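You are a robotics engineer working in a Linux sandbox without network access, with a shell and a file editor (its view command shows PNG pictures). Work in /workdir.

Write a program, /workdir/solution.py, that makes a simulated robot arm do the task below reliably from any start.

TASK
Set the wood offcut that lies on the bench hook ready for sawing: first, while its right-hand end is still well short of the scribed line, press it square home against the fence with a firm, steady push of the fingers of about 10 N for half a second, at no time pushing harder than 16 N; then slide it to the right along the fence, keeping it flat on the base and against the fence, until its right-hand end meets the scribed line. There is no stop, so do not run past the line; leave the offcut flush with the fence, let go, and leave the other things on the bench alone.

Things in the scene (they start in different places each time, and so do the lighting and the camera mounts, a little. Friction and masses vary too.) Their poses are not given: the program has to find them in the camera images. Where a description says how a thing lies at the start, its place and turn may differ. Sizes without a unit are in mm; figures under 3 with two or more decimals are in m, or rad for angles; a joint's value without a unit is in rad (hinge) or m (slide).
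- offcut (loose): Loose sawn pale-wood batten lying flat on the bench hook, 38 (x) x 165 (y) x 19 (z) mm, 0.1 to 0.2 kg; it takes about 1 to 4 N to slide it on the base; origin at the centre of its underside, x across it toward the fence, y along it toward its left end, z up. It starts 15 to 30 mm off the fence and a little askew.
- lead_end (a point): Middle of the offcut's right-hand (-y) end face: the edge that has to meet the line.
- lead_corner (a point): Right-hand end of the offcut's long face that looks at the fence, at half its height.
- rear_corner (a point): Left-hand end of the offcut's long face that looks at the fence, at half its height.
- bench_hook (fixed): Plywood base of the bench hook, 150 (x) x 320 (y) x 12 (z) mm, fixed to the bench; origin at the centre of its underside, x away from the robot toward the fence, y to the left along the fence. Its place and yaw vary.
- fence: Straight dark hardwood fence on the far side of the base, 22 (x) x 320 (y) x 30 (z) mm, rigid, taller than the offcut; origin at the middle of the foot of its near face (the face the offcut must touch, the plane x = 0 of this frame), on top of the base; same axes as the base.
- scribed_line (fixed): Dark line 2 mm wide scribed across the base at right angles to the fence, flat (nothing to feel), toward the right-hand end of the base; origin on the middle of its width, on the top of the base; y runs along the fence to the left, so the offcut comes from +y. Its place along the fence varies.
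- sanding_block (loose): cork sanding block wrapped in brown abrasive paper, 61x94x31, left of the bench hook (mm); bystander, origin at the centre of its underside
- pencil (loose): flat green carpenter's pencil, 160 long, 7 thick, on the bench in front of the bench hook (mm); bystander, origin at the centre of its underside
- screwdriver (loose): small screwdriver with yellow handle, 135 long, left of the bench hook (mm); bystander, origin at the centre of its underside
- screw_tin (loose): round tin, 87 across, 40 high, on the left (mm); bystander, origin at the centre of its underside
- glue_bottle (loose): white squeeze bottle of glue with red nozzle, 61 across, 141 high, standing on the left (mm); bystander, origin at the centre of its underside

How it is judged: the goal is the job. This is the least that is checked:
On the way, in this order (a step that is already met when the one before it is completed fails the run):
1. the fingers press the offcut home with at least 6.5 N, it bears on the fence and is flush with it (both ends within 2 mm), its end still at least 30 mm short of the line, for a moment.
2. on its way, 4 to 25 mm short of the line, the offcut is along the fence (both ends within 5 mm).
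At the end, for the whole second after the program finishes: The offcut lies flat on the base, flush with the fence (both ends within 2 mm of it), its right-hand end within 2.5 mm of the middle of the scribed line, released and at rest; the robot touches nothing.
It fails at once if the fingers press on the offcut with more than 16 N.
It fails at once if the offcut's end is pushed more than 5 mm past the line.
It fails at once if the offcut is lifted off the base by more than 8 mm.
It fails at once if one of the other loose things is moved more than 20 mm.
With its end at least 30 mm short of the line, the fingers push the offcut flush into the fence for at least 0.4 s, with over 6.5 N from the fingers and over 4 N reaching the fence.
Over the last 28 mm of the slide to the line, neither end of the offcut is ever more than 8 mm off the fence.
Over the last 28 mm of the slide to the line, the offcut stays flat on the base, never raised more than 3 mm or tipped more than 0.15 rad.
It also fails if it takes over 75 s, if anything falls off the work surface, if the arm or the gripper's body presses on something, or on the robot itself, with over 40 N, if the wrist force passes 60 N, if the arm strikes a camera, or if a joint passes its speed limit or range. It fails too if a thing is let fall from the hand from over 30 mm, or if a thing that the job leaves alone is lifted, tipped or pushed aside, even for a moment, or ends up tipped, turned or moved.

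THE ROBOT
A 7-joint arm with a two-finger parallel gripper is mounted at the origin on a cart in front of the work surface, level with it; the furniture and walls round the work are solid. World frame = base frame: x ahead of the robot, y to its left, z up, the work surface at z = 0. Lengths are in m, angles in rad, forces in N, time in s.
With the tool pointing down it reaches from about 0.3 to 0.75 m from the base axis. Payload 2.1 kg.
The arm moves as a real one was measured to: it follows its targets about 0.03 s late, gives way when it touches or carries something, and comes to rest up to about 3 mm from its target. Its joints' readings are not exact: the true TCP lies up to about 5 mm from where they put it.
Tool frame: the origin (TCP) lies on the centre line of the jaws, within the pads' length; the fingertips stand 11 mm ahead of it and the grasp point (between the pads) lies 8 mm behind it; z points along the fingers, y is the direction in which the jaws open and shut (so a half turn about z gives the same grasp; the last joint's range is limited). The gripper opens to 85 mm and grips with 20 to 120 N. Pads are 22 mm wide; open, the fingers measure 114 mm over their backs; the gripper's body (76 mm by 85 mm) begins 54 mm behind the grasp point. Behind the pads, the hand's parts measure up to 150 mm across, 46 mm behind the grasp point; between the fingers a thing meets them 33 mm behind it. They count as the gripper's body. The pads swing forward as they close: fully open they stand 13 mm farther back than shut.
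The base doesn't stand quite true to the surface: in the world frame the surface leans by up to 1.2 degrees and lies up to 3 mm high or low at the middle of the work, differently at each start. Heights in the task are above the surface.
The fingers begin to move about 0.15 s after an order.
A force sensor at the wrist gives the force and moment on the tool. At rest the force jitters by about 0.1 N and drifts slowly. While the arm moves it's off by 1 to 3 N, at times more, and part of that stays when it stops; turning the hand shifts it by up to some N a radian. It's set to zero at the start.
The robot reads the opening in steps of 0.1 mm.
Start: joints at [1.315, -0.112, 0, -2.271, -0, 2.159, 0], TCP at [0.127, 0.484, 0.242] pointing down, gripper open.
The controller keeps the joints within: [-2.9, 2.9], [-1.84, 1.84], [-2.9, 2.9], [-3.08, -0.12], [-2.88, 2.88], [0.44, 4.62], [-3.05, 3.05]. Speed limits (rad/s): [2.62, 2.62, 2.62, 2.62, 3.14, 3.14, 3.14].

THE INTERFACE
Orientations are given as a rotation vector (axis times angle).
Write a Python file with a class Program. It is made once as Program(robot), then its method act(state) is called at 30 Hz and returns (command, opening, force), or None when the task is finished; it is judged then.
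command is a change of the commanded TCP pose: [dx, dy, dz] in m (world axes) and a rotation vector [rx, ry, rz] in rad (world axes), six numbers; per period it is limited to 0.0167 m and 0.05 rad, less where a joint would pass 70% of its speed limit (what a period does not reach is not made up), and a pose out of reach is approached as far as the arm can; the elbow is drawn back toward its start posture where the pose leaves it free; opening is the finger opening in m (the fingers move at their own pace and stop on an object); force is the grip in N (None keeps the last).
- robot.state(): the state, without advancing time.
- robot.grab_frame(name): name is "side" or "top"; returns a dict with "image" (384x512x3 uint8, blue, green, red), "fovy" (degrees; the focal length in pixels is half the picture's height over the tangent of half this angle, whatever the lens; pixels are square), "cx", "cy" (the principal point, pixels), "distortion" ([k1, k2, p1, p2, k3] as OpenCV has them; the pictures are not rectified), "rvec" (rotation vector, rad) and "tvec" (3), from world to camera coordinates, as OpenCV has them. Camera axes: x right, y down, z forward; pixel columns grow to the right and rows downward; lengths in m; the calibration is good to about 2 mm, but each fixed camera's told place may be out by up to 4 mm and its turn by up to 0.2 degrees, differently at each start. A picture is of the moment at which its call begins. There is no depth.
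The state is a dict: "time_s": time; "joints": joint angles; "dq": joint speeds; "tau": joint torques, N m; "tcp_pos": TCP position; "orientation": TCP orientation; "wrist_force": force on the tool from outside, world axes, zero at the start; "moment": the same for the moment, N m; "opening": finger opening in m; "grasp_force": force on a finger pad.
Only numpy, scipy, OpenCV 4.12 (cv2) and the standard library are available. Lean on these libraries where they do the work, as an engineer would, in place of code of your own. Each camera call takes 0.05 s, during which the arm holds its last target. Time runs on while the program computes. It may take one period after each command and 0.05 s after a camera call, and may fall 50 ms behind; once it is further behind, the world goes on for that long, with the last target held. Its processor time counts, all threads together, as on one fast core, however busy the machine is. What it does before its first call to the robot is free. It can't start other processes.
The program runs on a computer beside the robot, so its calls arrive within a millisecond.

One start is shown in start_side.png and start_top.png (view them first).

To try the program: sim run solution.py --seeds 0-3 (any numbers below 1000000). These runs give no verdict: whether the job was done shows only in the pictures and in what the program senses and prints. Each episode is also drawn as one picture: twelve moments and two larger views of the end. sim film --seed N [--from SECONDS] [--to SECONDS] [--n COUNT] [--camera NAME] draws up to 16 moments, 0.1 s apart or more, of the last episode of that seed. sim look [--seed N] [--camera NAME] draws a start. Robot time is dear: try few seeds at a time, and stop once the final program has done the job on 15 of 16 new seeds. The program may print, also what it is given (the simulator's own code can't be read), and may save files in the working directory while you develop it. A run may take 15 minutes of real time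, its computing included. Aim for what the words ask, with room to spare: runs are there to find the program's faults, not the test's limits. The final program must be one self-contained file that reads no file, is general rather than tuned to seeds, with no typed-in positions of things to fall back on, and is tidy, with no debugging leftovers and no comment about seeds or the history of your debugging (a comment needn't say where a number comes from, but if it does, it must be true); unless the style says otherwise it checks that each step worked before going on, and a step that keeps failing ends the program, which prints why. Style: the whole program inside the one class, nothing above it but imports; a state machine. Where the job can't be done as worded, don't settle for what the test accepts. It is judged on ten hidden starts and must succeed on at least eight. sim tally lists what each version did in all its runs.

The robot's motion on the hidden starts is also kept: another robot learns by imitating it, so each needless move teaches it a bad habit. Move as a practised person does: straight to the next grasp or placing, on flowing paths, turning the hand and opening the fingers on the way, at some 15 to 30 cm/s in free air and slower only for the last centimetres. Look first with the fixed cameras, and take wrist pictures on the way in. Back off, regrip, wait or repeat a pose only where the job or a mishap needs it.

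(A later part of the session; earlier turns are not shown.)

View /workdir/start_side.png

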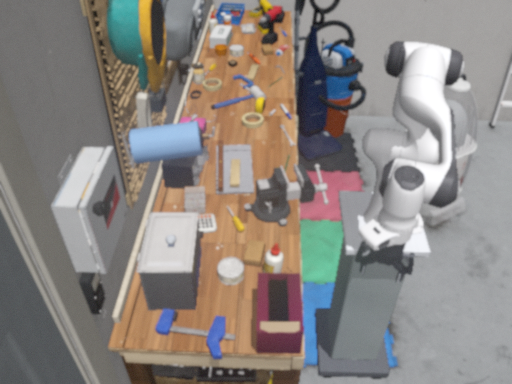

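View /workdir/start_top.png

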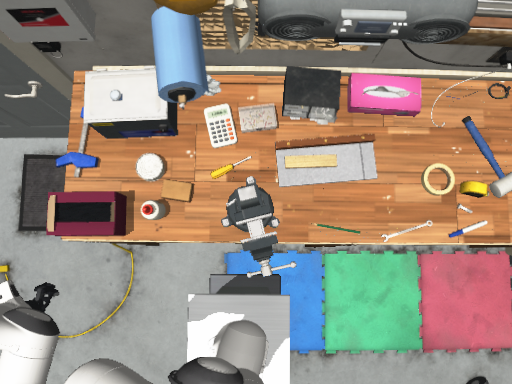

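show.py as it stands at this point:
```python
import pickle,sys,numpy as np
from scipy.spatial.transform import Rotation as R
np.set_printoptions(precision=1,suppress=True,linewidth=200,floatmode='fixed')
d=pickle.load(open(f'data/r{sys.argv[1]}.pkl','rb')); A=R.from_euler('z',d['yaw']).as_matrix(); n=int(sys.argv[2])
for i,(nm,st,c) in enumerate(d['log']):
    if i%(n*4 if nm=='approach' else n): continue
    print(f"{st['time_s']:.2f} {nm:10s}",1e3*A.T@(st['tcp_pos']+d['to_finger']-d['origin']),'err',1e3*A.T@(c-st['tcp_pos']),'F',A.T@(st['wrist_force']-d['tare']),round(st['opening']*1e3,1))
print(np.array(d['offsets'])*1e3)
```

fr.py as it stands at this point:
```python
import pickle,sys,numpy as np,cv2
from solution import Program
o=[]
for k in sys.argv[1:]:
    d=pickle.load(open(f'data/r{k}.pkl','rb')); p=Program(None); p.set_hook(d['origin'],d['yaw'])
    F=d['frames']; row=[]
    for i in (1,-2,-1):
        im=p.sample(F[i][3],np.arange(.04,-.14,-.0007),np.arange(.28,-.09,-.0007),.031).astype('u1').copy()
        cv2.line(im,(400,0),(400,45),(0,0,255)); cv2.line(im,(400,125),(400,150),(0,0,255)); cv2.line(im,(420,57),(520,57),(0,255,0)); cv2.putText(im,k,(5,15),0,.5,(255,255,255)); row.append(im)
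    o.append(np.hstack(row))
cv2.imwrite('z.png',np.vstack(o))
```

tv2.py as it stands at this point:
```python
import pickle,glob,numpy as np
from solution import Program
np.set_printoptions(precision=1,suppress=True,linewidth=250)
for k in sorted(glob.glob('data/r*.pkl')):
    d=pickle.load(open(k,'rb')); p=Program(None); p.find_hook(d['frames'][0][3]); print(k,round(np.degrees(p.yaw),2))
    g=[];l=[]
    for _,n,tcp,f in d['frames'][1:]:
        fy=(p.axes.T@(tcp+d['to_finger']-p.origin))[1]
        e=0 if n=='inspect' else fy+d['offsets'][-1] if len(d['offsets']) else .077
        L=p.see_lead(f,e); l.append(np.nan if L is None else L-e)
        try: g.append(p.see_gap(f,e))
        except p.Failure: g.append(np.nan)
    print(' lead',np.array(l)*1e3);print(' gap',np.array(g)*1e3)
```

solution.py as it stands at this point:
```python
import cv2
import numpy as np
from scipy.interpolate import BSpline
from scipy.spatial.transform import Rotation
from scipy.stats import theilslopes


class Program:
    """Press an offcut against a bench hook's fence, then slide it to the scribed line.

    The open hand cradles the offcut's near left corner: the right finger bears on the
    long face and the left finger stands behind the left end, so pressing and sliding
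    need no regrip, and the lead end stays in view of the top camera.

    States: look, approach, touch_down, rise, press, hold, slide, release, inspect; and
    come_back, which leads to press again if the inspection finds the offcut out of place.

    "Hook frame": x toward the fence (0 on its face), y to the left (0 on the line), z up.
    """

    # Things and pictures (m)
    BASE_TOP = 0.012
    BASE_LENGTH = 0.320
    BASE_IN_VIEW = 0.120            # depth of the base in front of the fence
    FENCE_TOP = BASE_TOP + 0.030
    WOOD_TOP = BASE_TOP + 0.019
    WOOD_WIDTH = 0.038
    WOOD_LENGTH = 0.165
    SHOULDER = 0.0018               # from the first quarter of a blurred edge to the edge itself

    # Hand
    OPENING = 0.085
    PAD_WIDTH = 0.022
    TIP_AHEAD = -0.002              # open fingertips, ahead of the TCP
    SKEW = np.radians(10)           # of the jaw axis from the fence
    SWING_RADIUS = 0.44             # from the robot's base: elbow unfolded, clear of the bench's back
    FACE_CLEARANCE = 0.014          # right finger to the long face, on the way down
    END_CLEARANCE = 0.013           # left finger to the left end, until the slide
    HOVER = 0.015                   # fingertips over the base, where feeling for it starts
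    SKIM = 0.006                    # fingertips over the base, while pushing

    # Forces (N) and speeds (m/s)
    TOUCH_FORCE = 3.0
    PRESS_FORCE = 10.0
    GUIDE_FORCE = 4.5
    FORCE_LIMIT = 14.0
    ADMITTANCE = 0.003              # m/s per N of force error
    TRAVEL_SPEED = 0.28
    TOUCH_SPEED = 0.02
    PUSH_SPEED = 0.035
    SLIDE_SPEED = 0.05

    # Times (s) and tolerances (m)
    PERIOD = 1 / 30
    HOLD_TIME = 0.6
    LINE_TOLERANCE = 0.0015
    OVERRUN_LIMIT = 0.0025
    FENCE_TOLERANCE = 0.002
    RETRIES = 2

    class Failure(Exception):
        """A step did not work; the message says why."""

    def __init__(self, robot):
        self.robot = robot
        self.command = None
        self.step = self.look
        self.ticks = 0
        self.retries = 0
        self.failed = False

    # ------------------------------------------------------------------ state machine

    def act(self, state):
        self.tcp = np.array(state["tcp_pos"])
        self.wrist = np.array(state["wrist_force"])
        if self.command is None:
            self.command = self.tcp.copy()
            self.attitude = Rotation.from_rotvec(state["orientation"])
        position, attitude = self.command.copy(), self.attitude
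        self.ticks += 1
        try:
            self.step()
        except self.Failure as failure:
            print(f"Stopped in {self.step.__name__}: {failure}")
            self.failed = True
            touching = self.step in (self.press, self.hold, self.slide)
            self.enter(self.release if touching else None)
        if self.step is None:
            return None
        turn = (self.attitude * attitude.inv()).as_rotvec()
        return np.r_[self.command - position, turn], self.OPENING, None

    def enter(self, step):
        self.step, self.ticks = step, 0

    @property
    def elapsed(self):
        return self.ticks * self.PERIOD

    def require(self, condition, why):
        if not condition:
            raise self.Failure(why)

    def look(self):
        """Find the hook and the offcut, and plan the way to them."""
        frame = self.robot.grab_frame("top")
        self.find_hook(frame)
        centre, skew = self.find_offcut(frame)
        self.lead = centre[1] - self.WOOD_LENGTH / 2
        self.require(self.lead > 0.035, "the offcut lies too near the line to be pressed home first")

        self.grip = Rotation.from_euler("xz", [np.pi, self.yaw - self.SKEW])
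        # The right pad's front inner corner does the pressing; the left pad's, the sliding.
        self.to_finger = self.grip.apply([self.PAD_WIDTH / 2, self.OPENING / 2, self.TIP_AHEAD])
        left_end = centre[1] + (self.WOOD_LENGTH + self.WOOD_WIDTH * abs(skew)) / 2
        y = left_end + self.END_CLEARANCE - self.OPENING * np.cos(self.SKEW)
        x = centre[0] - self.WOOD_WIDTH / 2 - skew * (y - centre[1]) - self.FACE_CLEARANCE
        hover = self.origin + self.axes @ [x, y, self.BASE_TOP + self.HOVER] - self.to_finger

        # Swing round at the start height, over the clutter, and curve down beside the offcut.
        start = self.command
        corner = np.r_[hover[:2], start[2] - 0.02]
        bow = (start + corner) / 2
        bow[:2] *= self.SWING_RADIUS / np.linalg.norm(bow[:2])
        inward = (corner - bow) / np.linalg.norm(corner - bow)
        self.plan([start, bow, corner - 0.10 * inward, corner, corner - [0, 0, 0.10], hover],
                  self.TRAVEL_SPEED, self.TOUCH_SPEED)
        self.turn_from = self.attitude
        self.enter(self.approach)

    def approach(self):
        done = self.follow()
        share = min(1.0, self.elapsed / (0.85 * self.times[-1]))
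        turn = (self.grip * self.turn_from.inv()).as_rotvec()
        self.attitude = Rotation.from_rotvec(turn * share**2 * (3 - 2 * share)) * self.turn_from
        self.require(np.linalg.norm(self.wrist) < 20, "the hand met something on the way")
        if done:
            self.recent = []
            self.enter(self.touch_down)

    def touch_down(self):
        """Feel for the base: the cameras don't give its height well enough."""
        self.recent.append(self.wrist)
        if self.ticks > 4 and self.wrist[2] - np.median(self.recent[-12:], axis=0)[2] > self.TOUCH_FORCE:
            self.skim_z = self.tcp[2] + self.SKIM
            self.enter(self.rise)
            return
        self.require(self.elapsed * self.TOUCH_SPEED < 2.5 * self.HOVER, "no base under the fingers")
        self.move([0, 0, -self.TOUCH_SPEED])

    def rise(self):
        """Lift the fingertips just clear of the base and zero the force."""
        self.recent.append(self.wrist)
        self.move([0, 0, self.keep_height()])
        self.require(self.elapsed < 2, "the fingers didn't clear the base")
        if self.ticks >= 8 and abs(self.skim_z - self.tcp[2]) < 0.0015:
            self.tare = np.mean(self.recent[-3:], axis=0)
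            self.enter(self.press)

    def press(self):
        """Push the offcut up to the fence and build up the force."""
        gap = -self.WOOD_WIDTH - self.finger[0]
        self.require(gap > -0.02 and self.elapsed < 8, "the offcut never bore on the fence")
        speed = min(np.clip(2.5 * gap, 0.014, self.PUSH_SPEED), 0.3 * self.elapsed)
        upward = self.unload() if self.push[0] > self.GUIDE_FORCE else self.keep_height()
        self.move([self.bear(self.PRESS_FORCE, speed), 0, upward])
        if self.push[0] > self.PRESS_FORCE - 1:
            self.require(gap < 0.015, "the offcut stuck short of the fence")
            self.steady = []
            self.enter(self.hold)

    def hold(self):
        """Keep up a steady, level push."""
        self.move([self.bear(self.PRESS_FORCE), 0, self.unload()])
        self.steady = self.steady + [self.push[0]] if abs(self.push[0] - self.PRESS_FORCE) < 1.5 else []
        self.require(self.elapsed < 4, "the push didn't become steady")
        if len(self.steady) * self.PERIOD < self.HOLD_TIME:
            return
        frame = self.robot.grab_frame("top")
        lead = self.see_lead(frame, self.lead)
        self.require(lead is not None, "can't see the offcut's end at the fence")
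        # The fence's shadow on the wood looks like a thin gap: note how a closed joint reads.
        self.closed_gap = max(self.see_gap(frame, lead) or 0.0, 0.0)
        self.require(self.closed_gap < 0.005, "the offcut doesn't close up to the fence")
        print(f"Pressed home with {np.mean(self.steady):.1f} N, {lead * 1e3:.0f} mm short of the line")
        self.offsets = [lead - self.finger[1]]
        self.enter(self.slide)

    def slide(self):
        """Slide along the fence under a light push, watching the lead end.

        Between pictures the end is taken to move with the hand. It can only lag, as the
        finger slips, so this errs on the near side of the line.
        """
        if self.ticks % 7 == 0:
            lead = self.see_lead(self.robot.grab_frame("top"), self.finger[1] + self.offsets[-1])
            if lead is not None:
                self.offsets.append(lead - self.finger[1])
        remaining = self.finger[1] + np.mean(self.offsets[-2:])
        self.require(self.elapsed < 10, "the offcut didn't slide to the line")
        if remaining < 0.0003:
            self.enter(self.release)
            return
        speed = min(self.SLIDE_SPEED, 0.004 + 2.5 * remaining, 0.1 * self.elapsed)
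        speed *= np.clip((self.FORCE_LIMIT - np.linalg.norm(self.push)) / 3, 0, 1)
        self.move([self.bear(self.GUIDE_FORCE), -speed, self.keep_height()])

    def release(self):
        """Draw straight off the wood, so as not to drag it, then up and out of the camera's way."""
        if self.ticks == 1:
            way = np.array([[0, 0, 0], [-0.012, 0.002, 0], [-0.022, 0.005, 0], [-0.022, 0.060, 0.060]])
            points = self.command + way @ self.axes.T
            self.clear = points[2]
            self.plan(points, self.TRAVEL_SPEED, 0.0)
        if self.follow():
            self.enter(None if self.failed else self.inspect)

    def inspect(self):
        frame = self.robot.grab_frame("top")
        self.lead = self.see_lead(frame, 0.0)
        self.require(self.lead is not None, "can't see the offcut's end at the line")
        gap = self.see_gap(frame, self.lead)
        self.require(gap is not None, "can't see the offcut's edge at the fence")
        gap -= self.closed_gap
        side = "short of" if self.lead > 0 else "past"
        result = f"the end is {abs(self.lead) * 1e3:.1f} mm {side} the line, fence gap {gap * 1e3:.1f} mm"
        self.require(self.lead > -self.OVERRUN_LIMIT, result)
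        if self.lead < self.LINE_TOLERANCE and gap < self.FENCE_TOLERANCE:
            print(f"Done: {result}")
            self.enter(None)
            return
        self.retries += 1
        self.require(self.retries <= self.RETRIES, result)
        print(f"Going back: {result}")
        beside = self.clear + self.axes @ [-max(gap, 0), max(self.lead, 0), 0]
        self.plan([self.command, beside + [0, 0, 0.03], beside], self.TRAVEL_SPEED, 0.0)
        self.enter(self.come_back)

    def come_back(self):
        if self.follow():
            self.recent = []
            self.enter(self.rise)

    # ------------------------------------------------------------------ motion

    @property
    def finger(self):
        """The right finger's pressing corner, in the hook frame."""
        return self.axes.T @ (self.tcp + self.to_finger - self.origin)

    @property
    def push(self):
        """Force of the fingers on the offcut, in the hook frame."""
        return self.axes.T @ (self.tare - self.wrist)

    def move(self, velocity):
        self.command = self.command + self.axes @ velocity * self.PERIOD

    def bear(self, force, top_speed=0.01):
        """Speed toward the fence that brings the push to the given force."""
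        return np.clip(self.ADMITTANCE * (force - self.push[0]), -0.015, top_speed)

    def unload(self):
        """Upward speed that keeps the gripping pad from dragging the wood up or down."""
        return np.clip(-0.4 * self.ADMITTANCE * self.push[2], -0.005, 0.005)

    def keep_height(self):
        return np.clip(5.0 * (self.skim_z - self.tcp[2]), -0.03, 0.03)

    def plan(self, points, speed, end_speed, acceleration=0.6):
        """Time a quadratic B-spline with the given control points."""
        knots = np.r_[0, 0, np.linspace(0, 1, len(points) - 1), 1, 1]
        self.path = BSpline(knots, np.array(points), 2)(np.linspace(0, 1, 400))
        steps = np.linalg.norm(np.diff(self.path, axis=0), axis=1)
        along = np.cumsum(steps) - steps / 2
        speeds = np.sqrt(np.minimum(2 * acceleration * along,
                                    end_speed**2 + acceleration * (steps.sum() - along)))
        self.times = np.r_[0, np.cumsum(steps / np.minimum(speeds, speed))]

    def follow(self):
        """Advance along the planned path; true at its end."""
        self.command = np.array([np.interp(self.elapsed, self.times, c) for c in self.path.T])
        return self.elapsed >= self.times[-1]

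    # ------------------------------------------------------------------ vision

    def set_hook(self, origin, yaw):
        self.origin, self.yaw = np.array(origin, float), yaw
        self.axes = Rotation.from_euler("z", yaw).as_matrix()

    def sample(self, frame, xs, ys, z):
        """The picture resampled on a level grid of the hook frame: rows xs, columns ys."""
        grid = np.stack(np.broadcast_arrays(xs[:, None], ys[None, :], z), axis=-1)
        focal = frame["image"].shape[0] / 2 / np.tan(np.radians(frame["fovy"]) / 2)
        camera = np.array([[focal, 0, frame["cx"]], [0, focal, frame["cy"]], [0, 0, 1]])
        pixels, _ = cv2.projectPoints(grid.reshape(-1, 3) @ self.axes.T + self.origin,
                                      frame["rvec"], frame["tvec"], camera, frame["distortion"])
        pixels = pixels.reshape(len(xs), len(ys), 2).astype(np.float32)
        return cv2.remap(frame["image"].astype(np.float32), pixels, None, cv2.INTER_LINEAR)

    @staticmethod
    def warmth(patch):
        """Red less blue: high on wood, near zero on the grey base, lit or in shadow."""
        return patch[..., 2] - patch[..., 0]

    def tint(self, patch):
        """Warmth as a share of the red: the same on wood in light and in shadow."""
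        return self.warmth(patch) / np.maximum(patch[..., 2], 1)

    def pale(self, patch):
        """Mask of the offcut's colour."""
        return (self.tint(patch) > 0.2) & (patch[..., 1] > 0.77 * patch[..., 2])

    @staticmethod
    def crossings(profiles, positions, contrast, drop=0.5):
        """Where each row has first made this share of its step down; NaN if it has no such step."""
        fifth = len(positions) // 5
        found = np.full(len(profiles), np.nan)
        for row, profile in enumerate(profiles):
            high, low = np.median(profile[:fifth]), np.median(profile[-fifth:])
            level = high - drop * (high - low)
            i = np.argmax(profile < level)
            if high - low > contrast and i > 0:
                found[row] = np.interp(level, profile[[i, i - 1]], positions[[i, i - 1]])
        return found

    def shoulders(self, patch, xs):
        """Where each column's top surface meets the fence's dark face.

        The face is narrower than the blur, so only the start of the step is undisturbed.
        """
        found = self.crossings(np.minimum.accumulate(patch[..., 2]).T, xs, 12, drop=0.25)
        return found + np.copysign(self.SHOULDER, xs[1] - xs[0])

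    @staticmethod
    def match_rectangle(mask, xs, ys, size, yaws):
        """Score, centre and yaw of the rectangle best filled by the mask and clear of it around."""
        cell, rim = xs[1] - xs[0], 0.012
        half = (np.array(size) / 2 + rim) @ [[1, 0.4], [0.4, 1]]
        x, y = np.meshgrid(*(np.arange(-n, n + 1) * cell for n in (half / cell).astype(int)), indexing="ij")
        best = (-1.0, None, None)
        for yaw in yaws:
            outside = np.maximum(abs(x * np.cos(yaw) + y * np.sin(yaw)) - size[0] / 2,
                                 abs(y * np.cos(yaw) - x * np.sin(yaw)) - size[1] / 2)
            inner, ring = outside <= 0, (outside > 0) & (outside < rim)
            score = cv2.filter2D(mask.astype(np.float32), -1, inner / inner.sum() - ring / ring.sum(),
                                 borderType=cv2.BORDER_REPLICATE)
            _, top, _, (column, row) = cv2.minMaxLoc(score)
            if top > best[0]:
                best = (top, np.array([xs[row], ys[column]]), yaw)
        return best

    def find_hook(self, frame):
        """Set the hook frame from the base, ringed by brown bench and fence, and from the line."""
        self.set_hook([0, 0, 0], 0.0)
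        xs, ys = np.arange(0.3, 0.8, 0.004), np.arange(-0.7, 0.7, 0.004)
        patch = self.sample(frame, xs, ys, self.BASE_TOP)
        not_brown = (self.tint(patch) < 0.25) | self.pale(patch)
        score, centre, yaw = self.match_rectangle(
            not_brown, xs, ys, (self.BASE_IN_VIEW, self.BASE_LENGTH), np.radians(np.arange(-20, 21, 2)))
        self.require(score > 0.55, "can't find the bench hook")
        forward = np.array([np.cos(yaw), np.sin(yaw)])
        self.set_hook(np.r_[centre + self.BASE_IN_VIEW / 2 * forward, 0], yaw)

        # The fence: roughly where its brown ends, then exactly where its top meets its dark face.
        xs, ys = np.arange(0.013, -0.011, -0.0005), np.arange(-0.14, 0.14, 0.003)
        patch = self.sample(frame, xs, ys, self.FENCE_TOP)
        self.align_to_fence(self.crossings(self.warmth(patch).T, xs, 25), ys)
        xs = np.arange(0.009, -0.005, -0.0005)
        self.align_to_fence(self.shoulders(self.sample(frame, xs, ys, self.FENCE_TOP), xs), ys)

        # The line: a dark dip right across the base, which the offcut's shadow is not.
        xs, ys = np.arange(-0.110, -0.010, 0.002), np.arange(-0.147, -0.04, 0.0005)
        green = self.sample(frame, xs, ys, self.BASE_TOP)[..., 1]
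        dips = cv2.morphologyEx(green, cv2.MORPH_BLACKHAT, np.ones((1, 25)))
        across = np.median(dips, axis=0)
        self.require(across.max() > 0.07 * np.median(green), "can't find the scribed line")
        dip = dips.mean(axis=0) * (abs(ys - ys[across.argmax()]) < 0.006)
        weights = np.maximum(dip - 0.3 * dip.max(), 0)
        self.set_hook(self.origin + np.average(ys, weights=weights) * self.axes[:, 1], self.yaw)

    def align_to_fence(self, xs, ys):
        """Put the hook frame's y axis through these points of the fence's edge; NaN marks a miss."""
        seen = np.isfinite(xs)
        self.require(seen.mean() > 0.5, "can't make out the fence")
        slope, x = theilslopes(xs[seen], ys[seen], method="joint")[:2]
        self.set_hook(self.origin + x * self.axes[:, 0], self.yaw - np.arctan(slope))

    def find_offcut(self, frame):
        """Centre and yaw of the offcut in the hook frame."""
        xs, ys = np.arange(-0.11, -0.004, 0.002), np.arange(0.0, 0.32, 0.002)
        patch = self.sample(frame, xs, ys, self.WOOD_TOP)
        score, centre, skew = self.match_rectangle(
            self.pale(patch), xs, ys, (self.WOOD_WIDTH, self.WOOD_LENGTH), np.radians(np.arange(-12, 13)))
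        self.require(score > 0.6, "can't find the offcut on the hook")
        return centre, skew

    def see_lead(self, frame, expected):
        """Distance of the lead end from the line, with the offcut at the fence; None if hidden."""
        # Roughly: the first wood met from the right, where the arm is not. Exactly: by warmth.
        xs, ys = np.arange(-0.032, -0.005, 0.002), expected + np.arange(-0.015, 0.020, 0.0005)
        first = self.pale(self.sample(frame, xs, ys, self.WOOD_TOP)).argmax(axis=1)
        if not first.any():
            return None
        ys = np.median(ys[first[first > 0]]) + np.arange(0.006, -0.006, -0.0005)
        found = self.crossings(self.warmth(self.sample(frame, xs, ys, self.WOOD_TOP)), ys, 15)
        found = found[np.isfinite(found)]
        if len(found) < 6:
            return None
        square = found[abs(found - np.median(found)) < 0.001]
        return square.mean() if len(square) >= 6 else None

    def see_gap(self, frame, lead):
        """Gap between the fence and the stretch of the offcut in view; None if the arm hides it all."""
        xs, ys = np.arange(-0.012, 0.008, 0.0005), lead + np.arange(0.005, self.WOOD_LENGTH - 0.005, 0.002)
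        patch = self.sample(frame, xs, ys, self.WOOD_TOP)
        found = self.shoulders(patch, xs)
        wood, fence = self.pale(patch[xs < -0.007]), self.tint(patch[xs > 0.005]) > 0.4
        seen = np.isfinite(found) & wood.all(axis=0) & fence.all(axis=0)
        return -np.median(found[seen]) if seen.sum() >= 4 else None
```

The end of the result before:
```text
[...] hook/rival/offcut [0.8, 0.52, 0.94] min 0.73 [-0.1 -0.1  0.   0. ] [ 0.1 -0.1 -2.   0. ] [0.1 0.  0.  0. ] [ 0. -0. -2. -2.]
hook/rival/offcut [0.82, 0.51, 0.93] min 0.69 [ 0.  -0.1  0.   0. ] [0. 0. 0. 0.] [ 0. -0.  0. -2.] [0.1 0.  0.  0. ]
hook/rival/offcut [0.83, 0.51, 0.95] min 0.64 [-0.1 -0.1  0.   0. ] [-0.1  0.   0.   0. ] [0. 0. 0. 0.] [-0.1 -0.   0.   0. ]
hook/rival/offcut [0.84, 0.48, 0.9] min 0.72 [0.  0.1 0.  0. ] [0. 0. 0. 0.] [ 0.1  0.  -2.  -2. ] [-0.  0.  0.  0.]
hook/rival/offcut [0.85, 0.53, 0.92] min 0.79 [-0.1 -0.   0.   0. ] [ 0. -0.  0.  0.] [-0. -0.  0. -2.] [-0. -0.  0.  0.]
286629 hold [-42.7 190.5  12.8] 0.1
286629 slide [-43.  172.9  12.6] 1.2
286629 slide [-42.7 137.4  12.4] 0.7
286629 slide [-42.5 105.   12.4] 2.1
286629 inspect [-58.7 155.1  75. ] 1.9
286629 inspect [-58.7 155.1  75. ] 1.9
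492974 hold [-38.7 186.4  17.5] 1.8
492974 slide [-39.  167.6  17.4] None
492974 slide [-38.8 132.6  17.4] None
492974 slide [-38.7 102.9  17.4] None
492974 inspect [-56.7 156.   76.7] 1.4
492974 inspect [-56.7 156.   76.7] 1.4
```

```bash
cd /workdir; python3 - <<'E'
s=open('solution.py').read()
def rep(a,b):
    global s
    assert s.count(a)==1,a
    s=s.replace(a,b)
def between(a,b,new):
    global s
    i=s.index(a); j=s.index(b,i) if b else len(s)
    s=s[:i]+new+s[j:]
between("        # The fence's shadow on the wood","        print(f\"Pressed","""        gap = self.see_gap(frame, lead)
        self.require(gap is None or gap < 2 * self.FENCE_TOLERANCE, "the offcut doesn't close up to the fence")
""")
rep("        gap -= self.closed_gap\n","")
rep('''"can't see the offcut's edge at the fence")''','''"can't see the offcut's long edges")''')
rep("Where each column's top surface meets the fence's dark face.","Where each column's top surface ends at a darker, upright face.")
between('    def see_gap',None,'''    def see_gap(self, frame, lead):
        """Gap between the fence and the stretch of the offcut in view; None if the arm hides it all.

        Light from behind shades the far edge and light from the front blurs the near one.
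        Both widen the apparent gap, so the smaller reading is the better.
        """
        ys = lead + np.arange(0.005, self.WOOD_LENGTH - 0.005, 0.002)
        gaps = []
        for flush, outward in ((0.0, 1), (-self.WOOD_WIDTH, -1)):
            across = np.arange(-0.010, 0.010, 0.0005)
            xs = flush + outward * across
            patch = self.sample(frame, xs, ys, self.WOOD_TOP)
            found = self.shoulders(patch, xs)
            seen = np.isfinite(found) & self.pale(patch[across < -0.004]).all(axis=0)
            if seen.sum() >= 8:
                gaps.append(flush - np.median(found[seen]))
        return min(gaps, default=None)
''')
open('solution.py','w').write(s)
exec(s.replace('return min(gaps, default=None)','return gaps'))
import pickle,glob
np.set_printoptions(precision=1,suppress=True,linewidth=250)
for k in sorted(glob.glob('data/r*.pkl')):
    d=pickle.load(open(k,'rb')); p=Program(None); p.find_hook(d['frames'][0][3]); o=[]
    for _,n,t,f in d['frames'][1:]:
        if n=='slide': continue
        L=p.see_lead(f,(p.axes.T@(t+d['to_finger']-p.origin))[1]-.097 if n=='hold' else 0.)
        o+=[n,np.array(p.see_gap(f,L))*1e3]
    print(k,*o)
    if n=='away':
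        ys=np.arange(.005,.16,.002); xs=np.arange(-.028,-.048,-.0005); e=p.shoulders(p.sample(f,xs,ys,.031),xs); ok=np.isfinite(e)
        if ok.sum()>20: print('     near-edge gaps lead/rear',-38-1e3*np.polyval(np.polyfit(ys[ok],e[ok],1),[0,.165]))
E
```

```text
data/r286629.pkl hold [0.4 1. ] inspect [1.8 0.9] away [1.4 0.8]
     near-edge gaps lead/rear [0.9 0.7]
data/r477111.pkl hold [-0.2 -0.5] inspect [-0.1 -0.2] away [-0.1 -0.1]
     near-edge gaps lead/rear [-0.8  0.6]
data/r492974.pkl hold [1.7 0.1] inspect [1.6 0.4] away [1.5 0.2]
     near-edge gaps lead/rear [0.3 0.1]
data/r511617.pkl inspect [-0.4 -0.3]
data/r543497.pkl hold [ 0.2 -0.8] inspect [-0.  -0.2] away [-0.1 -0.3]
     near-edge gaps lead/rear [-0.3 -0.1]
data/r557005.pkl hold [0.1 0.2] inspect [-0.1 -0.2] away [0.1 0.2]
     near-edge gaps lead/rear [-0.4  1. ]
data/r562446.pkl hold [-0.2 -0.1] inspect [-0.1 -0.2] away [-0.2 -0.1]
     near-edge gaps lead/rear [-0.1  0.1]
data/r600760.pkl hold [-0.2  0.4] inspect [0.3 0.4]
data/r772404.pkl hold [ 0.1 -0.3] inspect [-0.1 -0.1] away [-0.2  0. ]
     near-edge gaps lead/rear [-0.1  0.1]
data/r815569.pkl hold [1.4 0.3] inspect [0.8 0.3] away [0.8 0.7]
     near-edge gaps lead/rear [0.3 1.1]
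```

```bash
cd /workdir; python3 -m pyflakes solution.py 2>/dev/null; awk 'length>110' solution.py; sim run solution.py --seeds 200-207 | grep -v drawn
```

```text
        self.require(gap is None or gap < 2 * self.FENCE_TOLERANCE, "the offcut doesn't close up to the fence")
seed 200: ran (13.55 s, 0.08 s of it while the program computed)
  peaks (forces smoothed over 0.04 s; joint_speed as a share of its limit): {'wrist_N': 10.43, 'joint_speed': 0.26}
  printed:
    Pressed home with 9.5 N, 67 mm short of the line
    Done: the end is 0.0 mm past the line, fence gap -0.4 mm
seed 201: ran (14.02 s, 0.09 s of it while the program computed)
  peaks (forces smoothed over 0.04 s; joint_speed as a share of its limit): {'wrist_N': 9.92, 'joint_speed': 0.28}
  printed:
    Pressed home with 9.4 N, 88 mm short of the line
    Done: the end is 0.2 mm past the line, fence gap 0.6 mm
seed 202: ran (13.52 s, 0.07 s of it while the program computed)
  peaks (forces smoothed over 0.04 s; joint_speed as a share of its limit): {'wrist_N': 9.91, 'joint_speed': 0.26}
  printed:
    Pressed home with 9.7 N, 76 mm short of the line
    Done: the end is 0.2 mm past the line, fence gap -0.3 mm
seed 203: ran (13.4 s, 0.08 s of it while the program computed)
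  peaks (forces smoothed over 0.04 s; joint_speed as a share of its limit): {'wrist_N': 10.01, 'joint_speed': 0.27}
  printed:
    Pressed home with 9.6 N, 77 mm short of the line
    Done: the end is 0.3 mm past the line, fence gap -0.2 mm
seed 204: ran (14.17 s, 0.06 s of it while the program computed)
  peaks (forces smoothed over 0.04 s; joint_speed as a share of its limit): {'wrist_N': 10.09, 'joint_speed': 0.28}
  printed:
    Pressed home with 9.5 N, 103 mm short of the line
    Done: the end is 0.1 mm short of the line, fence gap -0.1 mm
seed 205: ran (14.55 s, 0.08 s of it while the program computed)
  peaks (forces smoothed over 0.04 s; joint_speed as a share of its limit): {'wrist_N': 9.46, 'joint_speed': 0.28}
  printed:
    Pressed home with 9.6 N, 90 mm short of the line
    Done: the end is 0.3 mm past the line, fence gap -0.5 mm
seed 206: ran (14.42 s, 0.07 s of it while the program computed)
  peaks (forces smoothed over 0.04 s; joint_speed as a share of its limit): {'wrist_N': 9.53, 'joint_speed': 0.28}
  printed:
    Pressed home with 9.5 N, 97 mm short of the line
    Done: the end is 1.3 mm past the line, fence gap 0.4 mm
seed 207: ran (14.14 s, 0.06 s of it while the program computed)
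  peaks (forces smoothed over 0.04 s; joint_speed as a share of its limit): {'wrist_N': 10.78, 'joint_speed': 0.27}
  printed:
    Pressed home with 9.6 N, 86 mm short of the line
    Done: the end is 0.4 mm past the line, fence gap 0.5 mm
8 run
```

```bash
cd /workdir; cat solution.py wrap2.txt > dev.py; sim run dev.py --seeds 206; k=$(ls -t data | head -1 | tr -dc '0-9'); python3 show.py $k 1 > o.txt; grep -B22 -A10 -m1 release o.txt; tail -1 o.txt; python3 fr.py $k
```

View /workdir/z.png

```text
seed 206: ran (16.56 s, 0.07 s of it while the program computed)
  peaks (forces smoothed over 0.04 s; joint_speed as a share of its limit): {'wrist_N': 9.53, 'joint_speed': 0.28}
  printed:
    Pressed home with 9.5 N, 97 mm short of the line
    Done: the end is 1.3 mm past the line, fence gap 0.4 mm
    CLEAR VIEW lead -1.3, rear-165 -0.2 gaps [ 0.5 -0. ]
    key 823471
seed 206 drawn, picture: /workdir/pics/film_46_206.png
1 run
11.14 slide      [-36.9 109.4  14.2] err [ 3.1 -4.9 -1.0] F [-5.2  2.5  3.4] 85.0
11.22 slide      [-36.9 106.7  14.2] err [ 3.1 -2.9 -0.9] F [-4.3  2.6  2.5] 85.0
11.26 slide      [-36.9 106.1  14.2] err [ 3.1 -3.1 -1.0] F [-4.5  2.4  3.0] 85.0
11.29 slide      [-36.9 105.7  14.2] err [ 3.1 -3.4 -1.0] F [-4.3  2.5  2.8] 85.0
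11.32 slide      [-36.9 105.4  14.2] err [ 3.1 -3.7 -1.0] F [-4.4  2.5  2.1] 85.0
11.36 slide      [-36.9 105.1  14.2] err [ 3.2 -4.0 -1.0] F [-4.2  3.0  2.6] 85.0
11.39 slide      [-36.9 104.6  14.2] err [ 3.2 -4.1 -1.0] F [-4.1  3.2  2.6] 85.0
11.43 slide      [-36.9 104.0  14.2] err [ 3.2 -4.1 -1.0] F [-4.3  3.3  2.5] 85.0
11.51 slide      [-36.9 102.6  14.2] err [ 3.1 -3.1 -1.1] F [-4.8  2.2  3.1] 85.0
11.54 slide      [-36.9 102.2  14.2] err [ 3.2 -3.1 -1.1] F [-4.6  2.6  2.7] 85.0
11.57 slide      [-36.9 101.9  14.2] err [ 3.1 -3.1 -1.1] F [-4.7  2.8  2.7] 85.0
11.61 slide      [-36.9 101.7  14.2] err [ 3.1 -3.2 -1.1] F [-4.9  2.9  2.6] 85.0
11.64 slide      [-36.9 101.4  14.2] err [ 3.0 -3.3 -1.1] F [-5.0  3.1  2.8] 85.0
11.68 slide      [-36.9 101.1  14.2] err [ 3.0 -3.3 -1.1] F [-4.7  3.1  3.0] 85.0
11.71 slide      [-36.9 100.8  14.2] err [ 3.0 -3.3 -1.1] F [-4.5  2.8  3.0] 85.0
11.79 slide      [-36.9 100.1  14.2] err [ 3.1 -2.8 -1.1] F [-4.3  2.7  2.8] 85.0
11.82 slide      [-36.9 100.0  14.2] err [ 3.1 -2.9 -1.1] F [-4.3  2.8  3.0] 85.0
11.86 slide      [-36.9  99.9  14.2] err [ 3.1 -3.0 -1.2] F [-4.4  3.0  2.9] 85.0
11.89 slide      [-36.9  99.8  14.2] err [ 3.0 -3.0 -1.2] F [-4.7  3.0  2.9] 85.0
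11.93 slide      [-36.9  99.7  14.2] err [ 3.0 -3.1 -1.2] F [-4.8  2.8  3.2] 85.0
11.96 slide      [-36.9  99.5  14.2] err [ 3.0 -3.1 -1.2] F [-4.5  2.7  3.2] 85.0
11.99 slide      [-36.9  99.3  14.2] err [ 3.0 -2.9 -1.2] F [-4.2  2.9  3.2] 85.0
12.07 release    [-36.9  98.9  14.2] err [ 2.6 -2.4 -1.2] F [-4.6  2.6  3.1] 85.0
12.11 release    [-36.9  98.9  14.2] err [ 1.5 -2.2 -1.2] F [-4.3  2.6  3.1] 85.0
12.14 release    [-36.9  98.9  14.1] err [-0.3 -1.9 -1.2] F [-3.9  2.6  3.2] 85.0
12.18 release    [-37.2  98.8  14.0] err [-2.5 -1.4 -1.1] F [-1.7  1.4  2.1] 85.0
12.21 release    [-37.6  98.7  13.7] err [-5.1 -0.7 -0.8] F [0.4 0.6 0.4] 85.0
12.24 release    [-38.5  98.7  13.2] err [-7.9  0.1 -0.3] F [0.9 0.8 0.5] 85.0
12.28 release    [-40.6  98.8  12.6] err [-10.1   1.0   0.4] F [1.1 0.5 0.2] 85.0
12.31 release    [-44.0  99.4  12.0] err [-8.9  3.8  3.9] F [ 0.3 -0.2  0.3] 85.0
12.34 release    [-48.1 100.4  11.7] err [-5.6  6.8  8.3] F [-0.8 -0.8 -1.8] 85.0
12.38 release    [-52.1 102.1  12.5] err [-2.2  9.5 12.1] F [-1.4 -1.6 -2.3] 85.0
12.41 release    [-55.1 104.9  15.0] err [ 0.3 11.1 14.3] F [-2.5 -1.2 -1.8] 85.0
[-100.1  -99.8  -99.6  -99.8  -99.5  -99.3  -99.6  -99.3  -99.0  -99.2  -99.1  -99.3  -99.8]
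```

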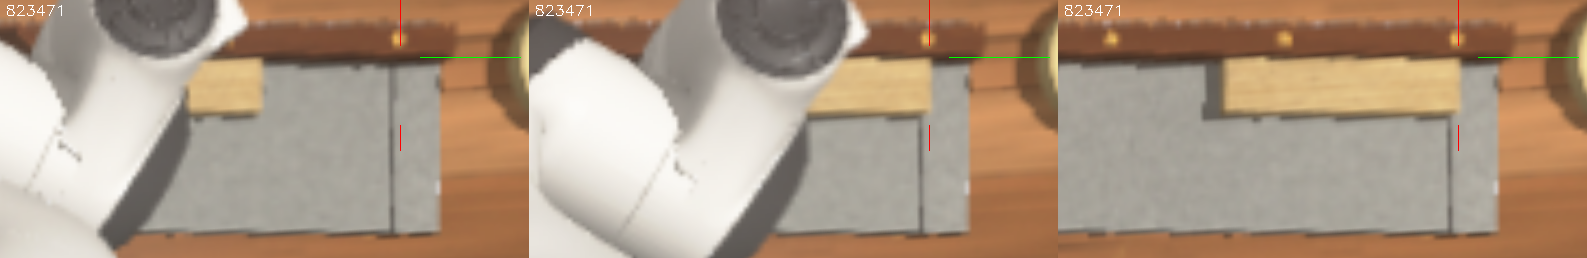

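```bash
cd /workdir; python3 - <<'E'
s=open('solution.py').read()
def rep(a,b):
    global s
    assert s.count(a)==1,a
    s=s.replace(a,b)
rep("remaining < 0.0003","remaining < self.COAST")
rep("    LINE_TOLERANCE =","    COAST = 0.0006                  # the hand runs on this far after the slide is stopped\n    LINE_TOLERANCE =")
rep("way = np.array([[0, 0, 0], [-0.012, 0.002, 0], [-0.022, 0.005, 0], [-0.022, 0.060, 0.060]])","way = np.array([[0, 0, 0], [-0.012, 0.002, 0.001], [-0.022, 0.005, 0.003], [-0.022, 0.06, 0.06]])")
rep("the offcut doesn't close up to the fence","the offcut stays off the fence")
open('solution.py','w').write(s)
E
sim run solution.py --seeds 300-307 | grep -v -e drawn -e printed; sim run solution.py --seeds 308-315 | grep -v -e drawn -e printed
```

```text
seed 300: ran (13.63 s, 0.07 s of it while the program computed)
  peaks (forces smoothed over 0.04 s; joint_speed as a share of its limit): {'wrist_N': 9.62, 'joint_speed': 0.26}
    Pressed home with 9.6 N, 70 mm short of the line
    Done: the end is 0.4 mm short of the line, fence gap -0.2 mm
seed 301: ran (13.97 s, 0.06 s of it while the program computed)
  peaks (forces smoothed over 0.04 s; joint_speed as a share of its limit): {'wrist_N': 9.55, 'joint_speed': 0.29}
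    Pressed home with 9.6 N, 59 mm short of the line
    Done: the end is 0.8 mm short of the line, fence gap 0.8 mm
seed 302: ran (13.87 s, 0.07 s of it while the program computed)
  peaks (forces smoothed over 0.04 s; joint_speed as a share of its limit): {'wrist_N': 10.67, 'joint_speed': 0.28}
    Pressed home with 9.7 N, 100 mm short of the line
    Done: the end is 0.3 mm past the line, fence gap -0.2 mm
seed 303: ran (12.71 s, 0.07 s of it while the program computed)
  peaks (forces smoothed over 0.04 s; joint_speed as a share of its limit): {'wrist_N': 9.83, 'joint_speed': 0.27}
    Pressed home with 9.6 N, 51 mm short of the line
    Done: the end is 0.2 mm short of the line, fence gap 0.1 mm
seed 304: ran (13.67 s, 0.06 s of it while the program computed)
  peaks (forces smoothed over 0.04 s; joint_speed as a share of its limit): {'wrist_N': 9.18, 'joint_speed': 0.28}
    Pressed home with 9.6 N, 65 mm short of the line
    Done: the end is 0.0 mm past the line, fence gap -0.2 mm
seed 305: ran (13.52 s, 0.07 s of it while the program computed)
  peaks (forces smoothed over 0.04 s; joint_speed as a share of its limit): {'wrist_N': 9.81, 'joint_speed': 0.29}
    Pressed home with 9.6 N, 64 mm short of the line
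    Done: the end is 0.1 mm short of the line, fence gap -0.8 mm
seed 306: ran (13.34 s, 0.06 s of it while the program computed)
  peaks (forces smoothed over 0.04 s; joint_speed as a share of its limit): {'wrist_N': 10.5, 'joint_speed': 0.3}
    Pressed home with 9.6 N, 54 mm short of the line
    Done: the end is 0.0 mm past the line, fence gap 0.2 mm
seed 307: ran (13.58 s, 0.07 s of it while the program computed)
  peaks (forces smoothed over 0.04 s; joint_speed as a share of its limit): {'wrist_N': 10.32, 'joint_speed': 0.29}
    Pressed home with 9.7 N, 87 mm short of the line
    Done: the end is 0.3 mm short of the line, fence gap -0.4 mm
8 run
seed 308: ran (14.36 s, 0.07 s of it while the program computed)
  peaks (forces smoothed over 0.04 s; joint_speed as a share of its limit): {'wrist_N': 10.21, 'joint_speed': 0.27}
    Pressed home with 9.5 N, 99 mm short of the line
    Done: the end is 0.4 mm short of the line, fence gap -0.4 mm
seed 309: ran (13.67 s, 0.08 s of it while the program computed)
  peaks (forces smoothed over 0.04 s; joint_speed as a share of its limit): {'wrist_N': 9.92, 'joint_speed': 0.26}
    Pressed home with 9.5 N, 86 mm short of the line
    Done: the end is 0.2 mm short of the line, fence gap 0.0 mm
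seed 310: ran (13.61 s, 0.07 s of it while the program computed)
  peaks (forces smoothed over 0.04 s; joint_speed as a share of its limit): {'wrist_N': 10.27, 'joint_speed': 0.29}
    Pressed home with 9.6 N, 90 mm short of the line
    Done: the end is 0.1 mm past the line, fence gap 0.2 mm
seed 311: ran (12.77 s, 0.05 s of it while the program computed)
  peaks (forces smoothed over 0.04 s; joint_speed as a share of its limit): {'wrist_N': 9.89, 'joint_speed': 0.28}
    Pressed home with 9.7 N, 60 mm short of the line
    Done: the end is 0.2 mm short of the line, fence gap 0.2 mm
seed 312: ran (14.43 s, 0.05 s of it while the program computed)
  peaks (forces smoothed over 0.04 s; joint_speed as a share of its limit): {'wrist_N': 10.29, 'joint_speed': 0.27}
    Pressed home with 9.6 N, 103 mm short of the line
    Done: the end is 0.8 mm short of the line, fence gap 0.3 mm
seed 313: ran (13.76 s, 0.06 s of it while the program computed)
  peaks (forces smoothed over 0.04 s; joint_speed as a share of its limit): {'wrist_N': 9.33, 'joint_speed': 0.26}
    Pressed home with 9.5 N, 91 mm short of the line
    Done: the end is 0.2 mm short of the line, fence gap -0.3 mm
seed 314: ran (14.6 s, 0.07 s of it while the program computed)
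  peaks (forces smoothed over 0.04 s; joint_speed as a share of its limit): {'wrist_N': 10.0, 'joint_speed': 0.26}
    Pressed home with 9.6 N, 99 mm short of the line
    Done: the end is 0.2 mm past the line, fence gap -2.0 mm
seed 315: ran (13.61 s, 0.07 s of it while the program computed)
  peaks (forces smoothed over 0.04 s; joint_speed as a share of its limit): {'wrist_N': 9.29, 'joint_speed': 0.27}
    Pressed home with 9.6 N, 70 mm short of the line
    Done: the end is 0.0 mm short of the line, fence gap -0.0 mm
8 run
```

View /workdir/pics/film_48_314.png

```bash
cd /workdir; ls pics | grep -E "_3[01][0-9]"|tr '\n' ' '; python3 -c "
import cv2,glob,numpy as np
o=[cv2.resize(cv2.imread(glob.glob(f'pics/film_*_{s}.png')[0])[800:970,130:490],None,fx=1.3,fy=1.3,interpolation=cv2.INTER_CUBIC) for s in range(300,316)]
cv2.imwrite('z.png',np.vstack([np.hstack(o[i:i+4]) for i in range(0,16,4)]))"; cat solution.py wrap2.txt > dev.py; sim run dev.py --seeds 314; sim tally | tail -8
```

View /workdir/z.png

```text
The path /workdir/pics/film_48_314.png does not exist. Please provide a valid path.
```

```text
film_54_300.png film_54_301.png film_54_302.png film_54_303.png film_54_304.png film_54_305.png film_54_306.png film_54_307.png film_62_308.png film_62_309.png film_62_310.png film_62_311.png film_62_312.png film_62_313.png film_62_314.png film_62_315.png seed 314: ran (16.73 s, 0.07 s of it while the program computed)
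  peaks (forces smoothed over 0.04 s; joint_speed as a share of its limit): {'wrist_N': 10.0, 'joint_speed': 0.26}
  printed:
    Pressed home with 9.6 N, 99 mm short of the line
    Done: the end is 0.2 mm past the line, fence gap -2.0 mm
    CLEAR VIEW lead -0.3, rear-165 0.1 gaps [-1.3 -1.7]
    key 636936
seed 314 drawn, picture: /workdir/pics/film_63_314.png
1 run
version 7, dev.py: 3 runs, on seeds 4-6; peak wrist force 10 N, highest fall 0 mm, largest shift of a thing to be left alone 0 mm
version 8, dev.py: 1 runs, on seeds 6; peak wrist force 10 N, highest fall 0 mm, largest shift of a thing to be left alone 0 mm
version 9, solution.py: 8 runs, on seeds 100-107; peak wrist force 10 N, highest fall 0 mm, largest shift of a thing to be left alone 0 mm
version 10, dev.py: 2 runs, on seeds 102,107; peak wrist force 10 N, highest fall 0 mm, largest shift of a thing to be left alone 0 mm
version 11, solution.py: 8 runs, on seeds 200-207; peak wrist force 11 N, highest fall 0 mm, largest shift of a thing to be left alone 0 mm
version 12, dev.py: 1 runs, on seeds 206; peak wrist force 10 N, highest fall 0 mm, largest shift of a thing to be left alone 0 mm
version 13, solution.py as it stands: 16 runs, on seeds 300-315; peak wrist force 11 N, highest fall 0 mm, largest shift of a thing to be left alone 0 mm
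version 14, dev.py: 1 runs, on seeds 314; peak wrist force 10 N, highest fall 0 mm, largest shift of a thing to be left alone 0 mm
```

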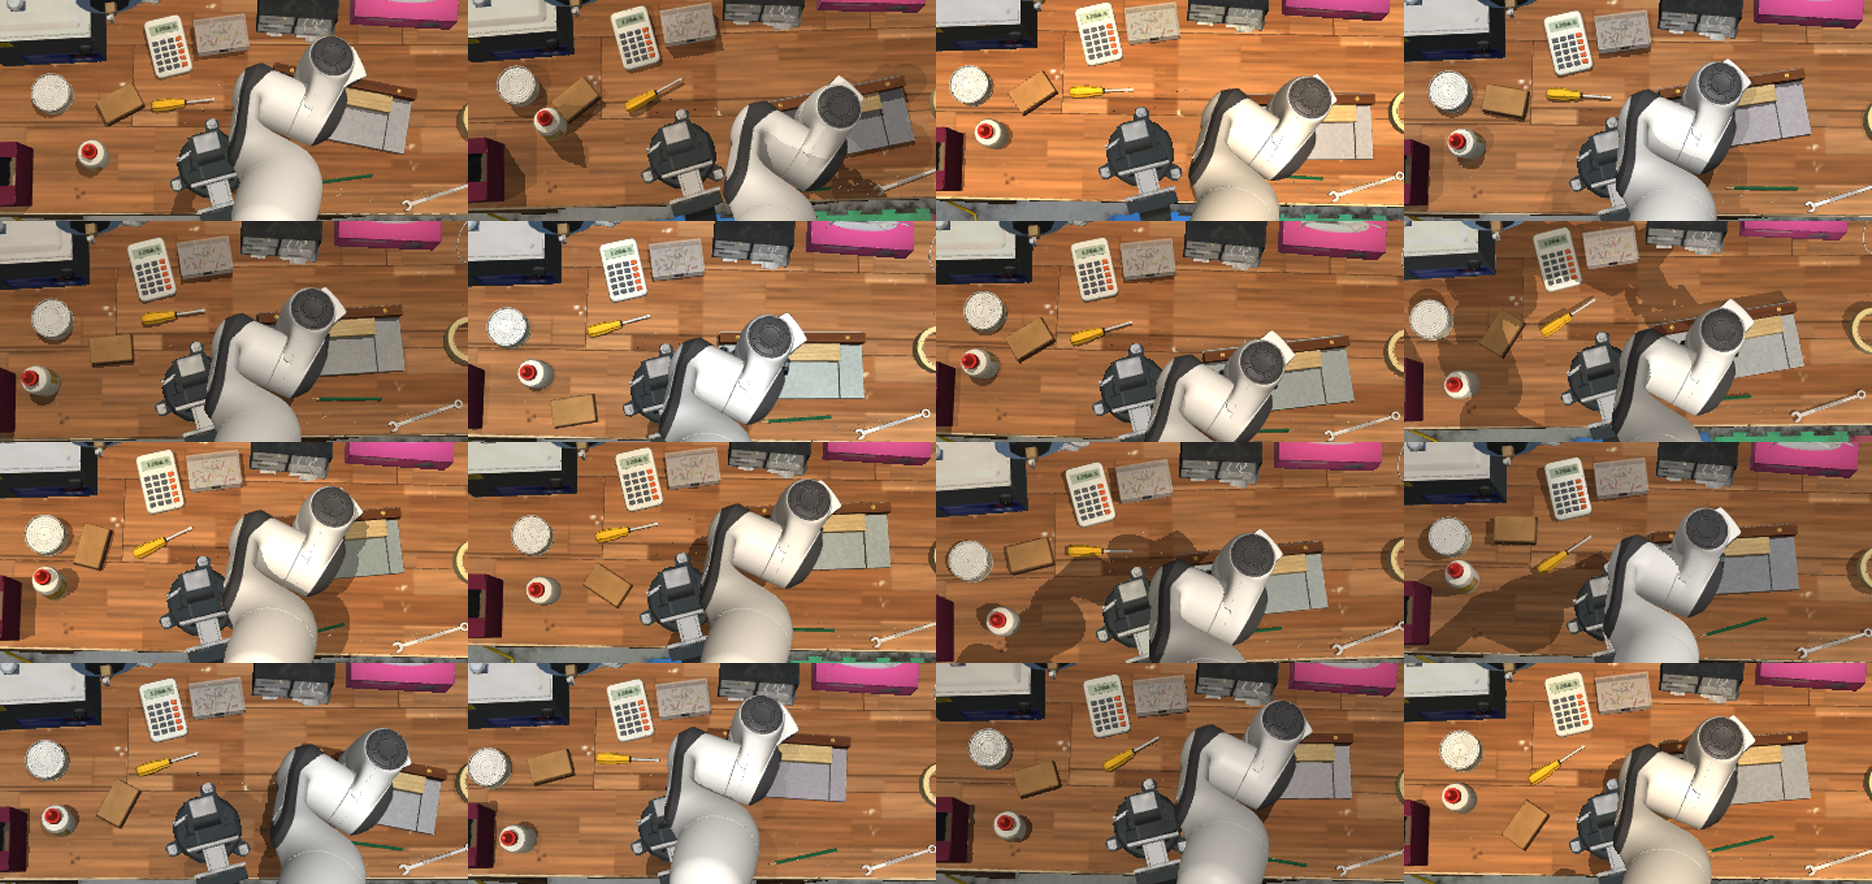

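```bash
cd /workdir; python3 - <<'E'
import pickle,glob,numpy as np
from solution import Program
np.set_printoptions(precision=0,suppress=True,linewidth=250,formatter={'float':lambda x:'%3d'%x})
for k in glob.glob('data/r*.pkl'):
    f=pickle.load(open(k,'rb'))['frames'][0][3]; p=Program(None); oa=p.align_to_fence; r=[]
    p.align_to_fence=lambda xs,ys:(r.append(round(np.isfinite(xs).mean(),2)),oa(xs,ys))
    p.find_hook(f); a=np.median(p.sample(f,np.arange(.012,-.012,-.001),np.arange(0,.24,.002),.042),axis=1)
    print(k[6:12],r,a[:,2])
E
```

```text
511617 [np.float64(1.0), np.float64(1.0)] [129 129 128 127 127 126 126 127 127 123 114 103  91  81  72  68  70  89 116 143 163 177 186 191]
823471 [np.float64(1.0), np.float64(1.0)] [137 137 137 136 136 136 136 136 135 133 125 115 104  94  87  84  83  87  95 103 119 139 156 169]
815569 [np.float64(1.0), np.float64(1.0)] [134 135 135 136 137 138 139 140 140 137 130 118 105  98  96  99 110 121 133 140 152 169 185 197]
772404 [np.float64(1.0), np.float64(1.0)] [137 138 138 137 137 137 138 139 139 133 120 105  89  75  65  66  78 102 129 152 169 182 194 199]
543497 [np.float64(1.0), np.float64(1.0)] [139 142 144 145 146 147 149 151 149 142 132 120 106  92  79  81  92 115 143 166 187 200 208 214]
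636936 [np.float64(1.0), np.float64(1.0)] [135 135 136 136 137 138 140 142 143 133 123 113 102  91  81  85 119 152 183 193 203 213 214 214]
492974 [np.float64(1.0), np.float64(1.0)] [121 122 123 124 125 125 126 127 127 123 112  99  85  73  66  69  77  92 108 118 125 129 132 133]
477111 [np.float64(1.0), np.float64(1.0)] [128 129 130 132 133 134 134 133 132 125 114 101  88  75  64  54  52  59  69  90 116 141 161 171]
600760 [np.float64(1.0), np.float64(1.0)] [113 114 115 116 117 117 117 118 117 114 105  93  81  70  61  59  64  74  88 108 131 154 168 175]
562446 [np.float64(1.0), np.float64(1.0)] [150 151 152 153 153 153 153 154 153 145 132 116  99  82  68  61  65  80 104 136 169 198 210 218]
557005 [np.float64(1.0), np.float64(1.0)] [137 137 137 137 137 136 135 135 135 134 121 106  89  74  61  66  76 108 146 178 203 215 221 225]
286629 [np.float64(1.0), np.float64(1.0)] [123 123 123 122 121 120 119 119 118 116 110 101  92  83  76  73  71  75  79  83  86  89  90  98]
```

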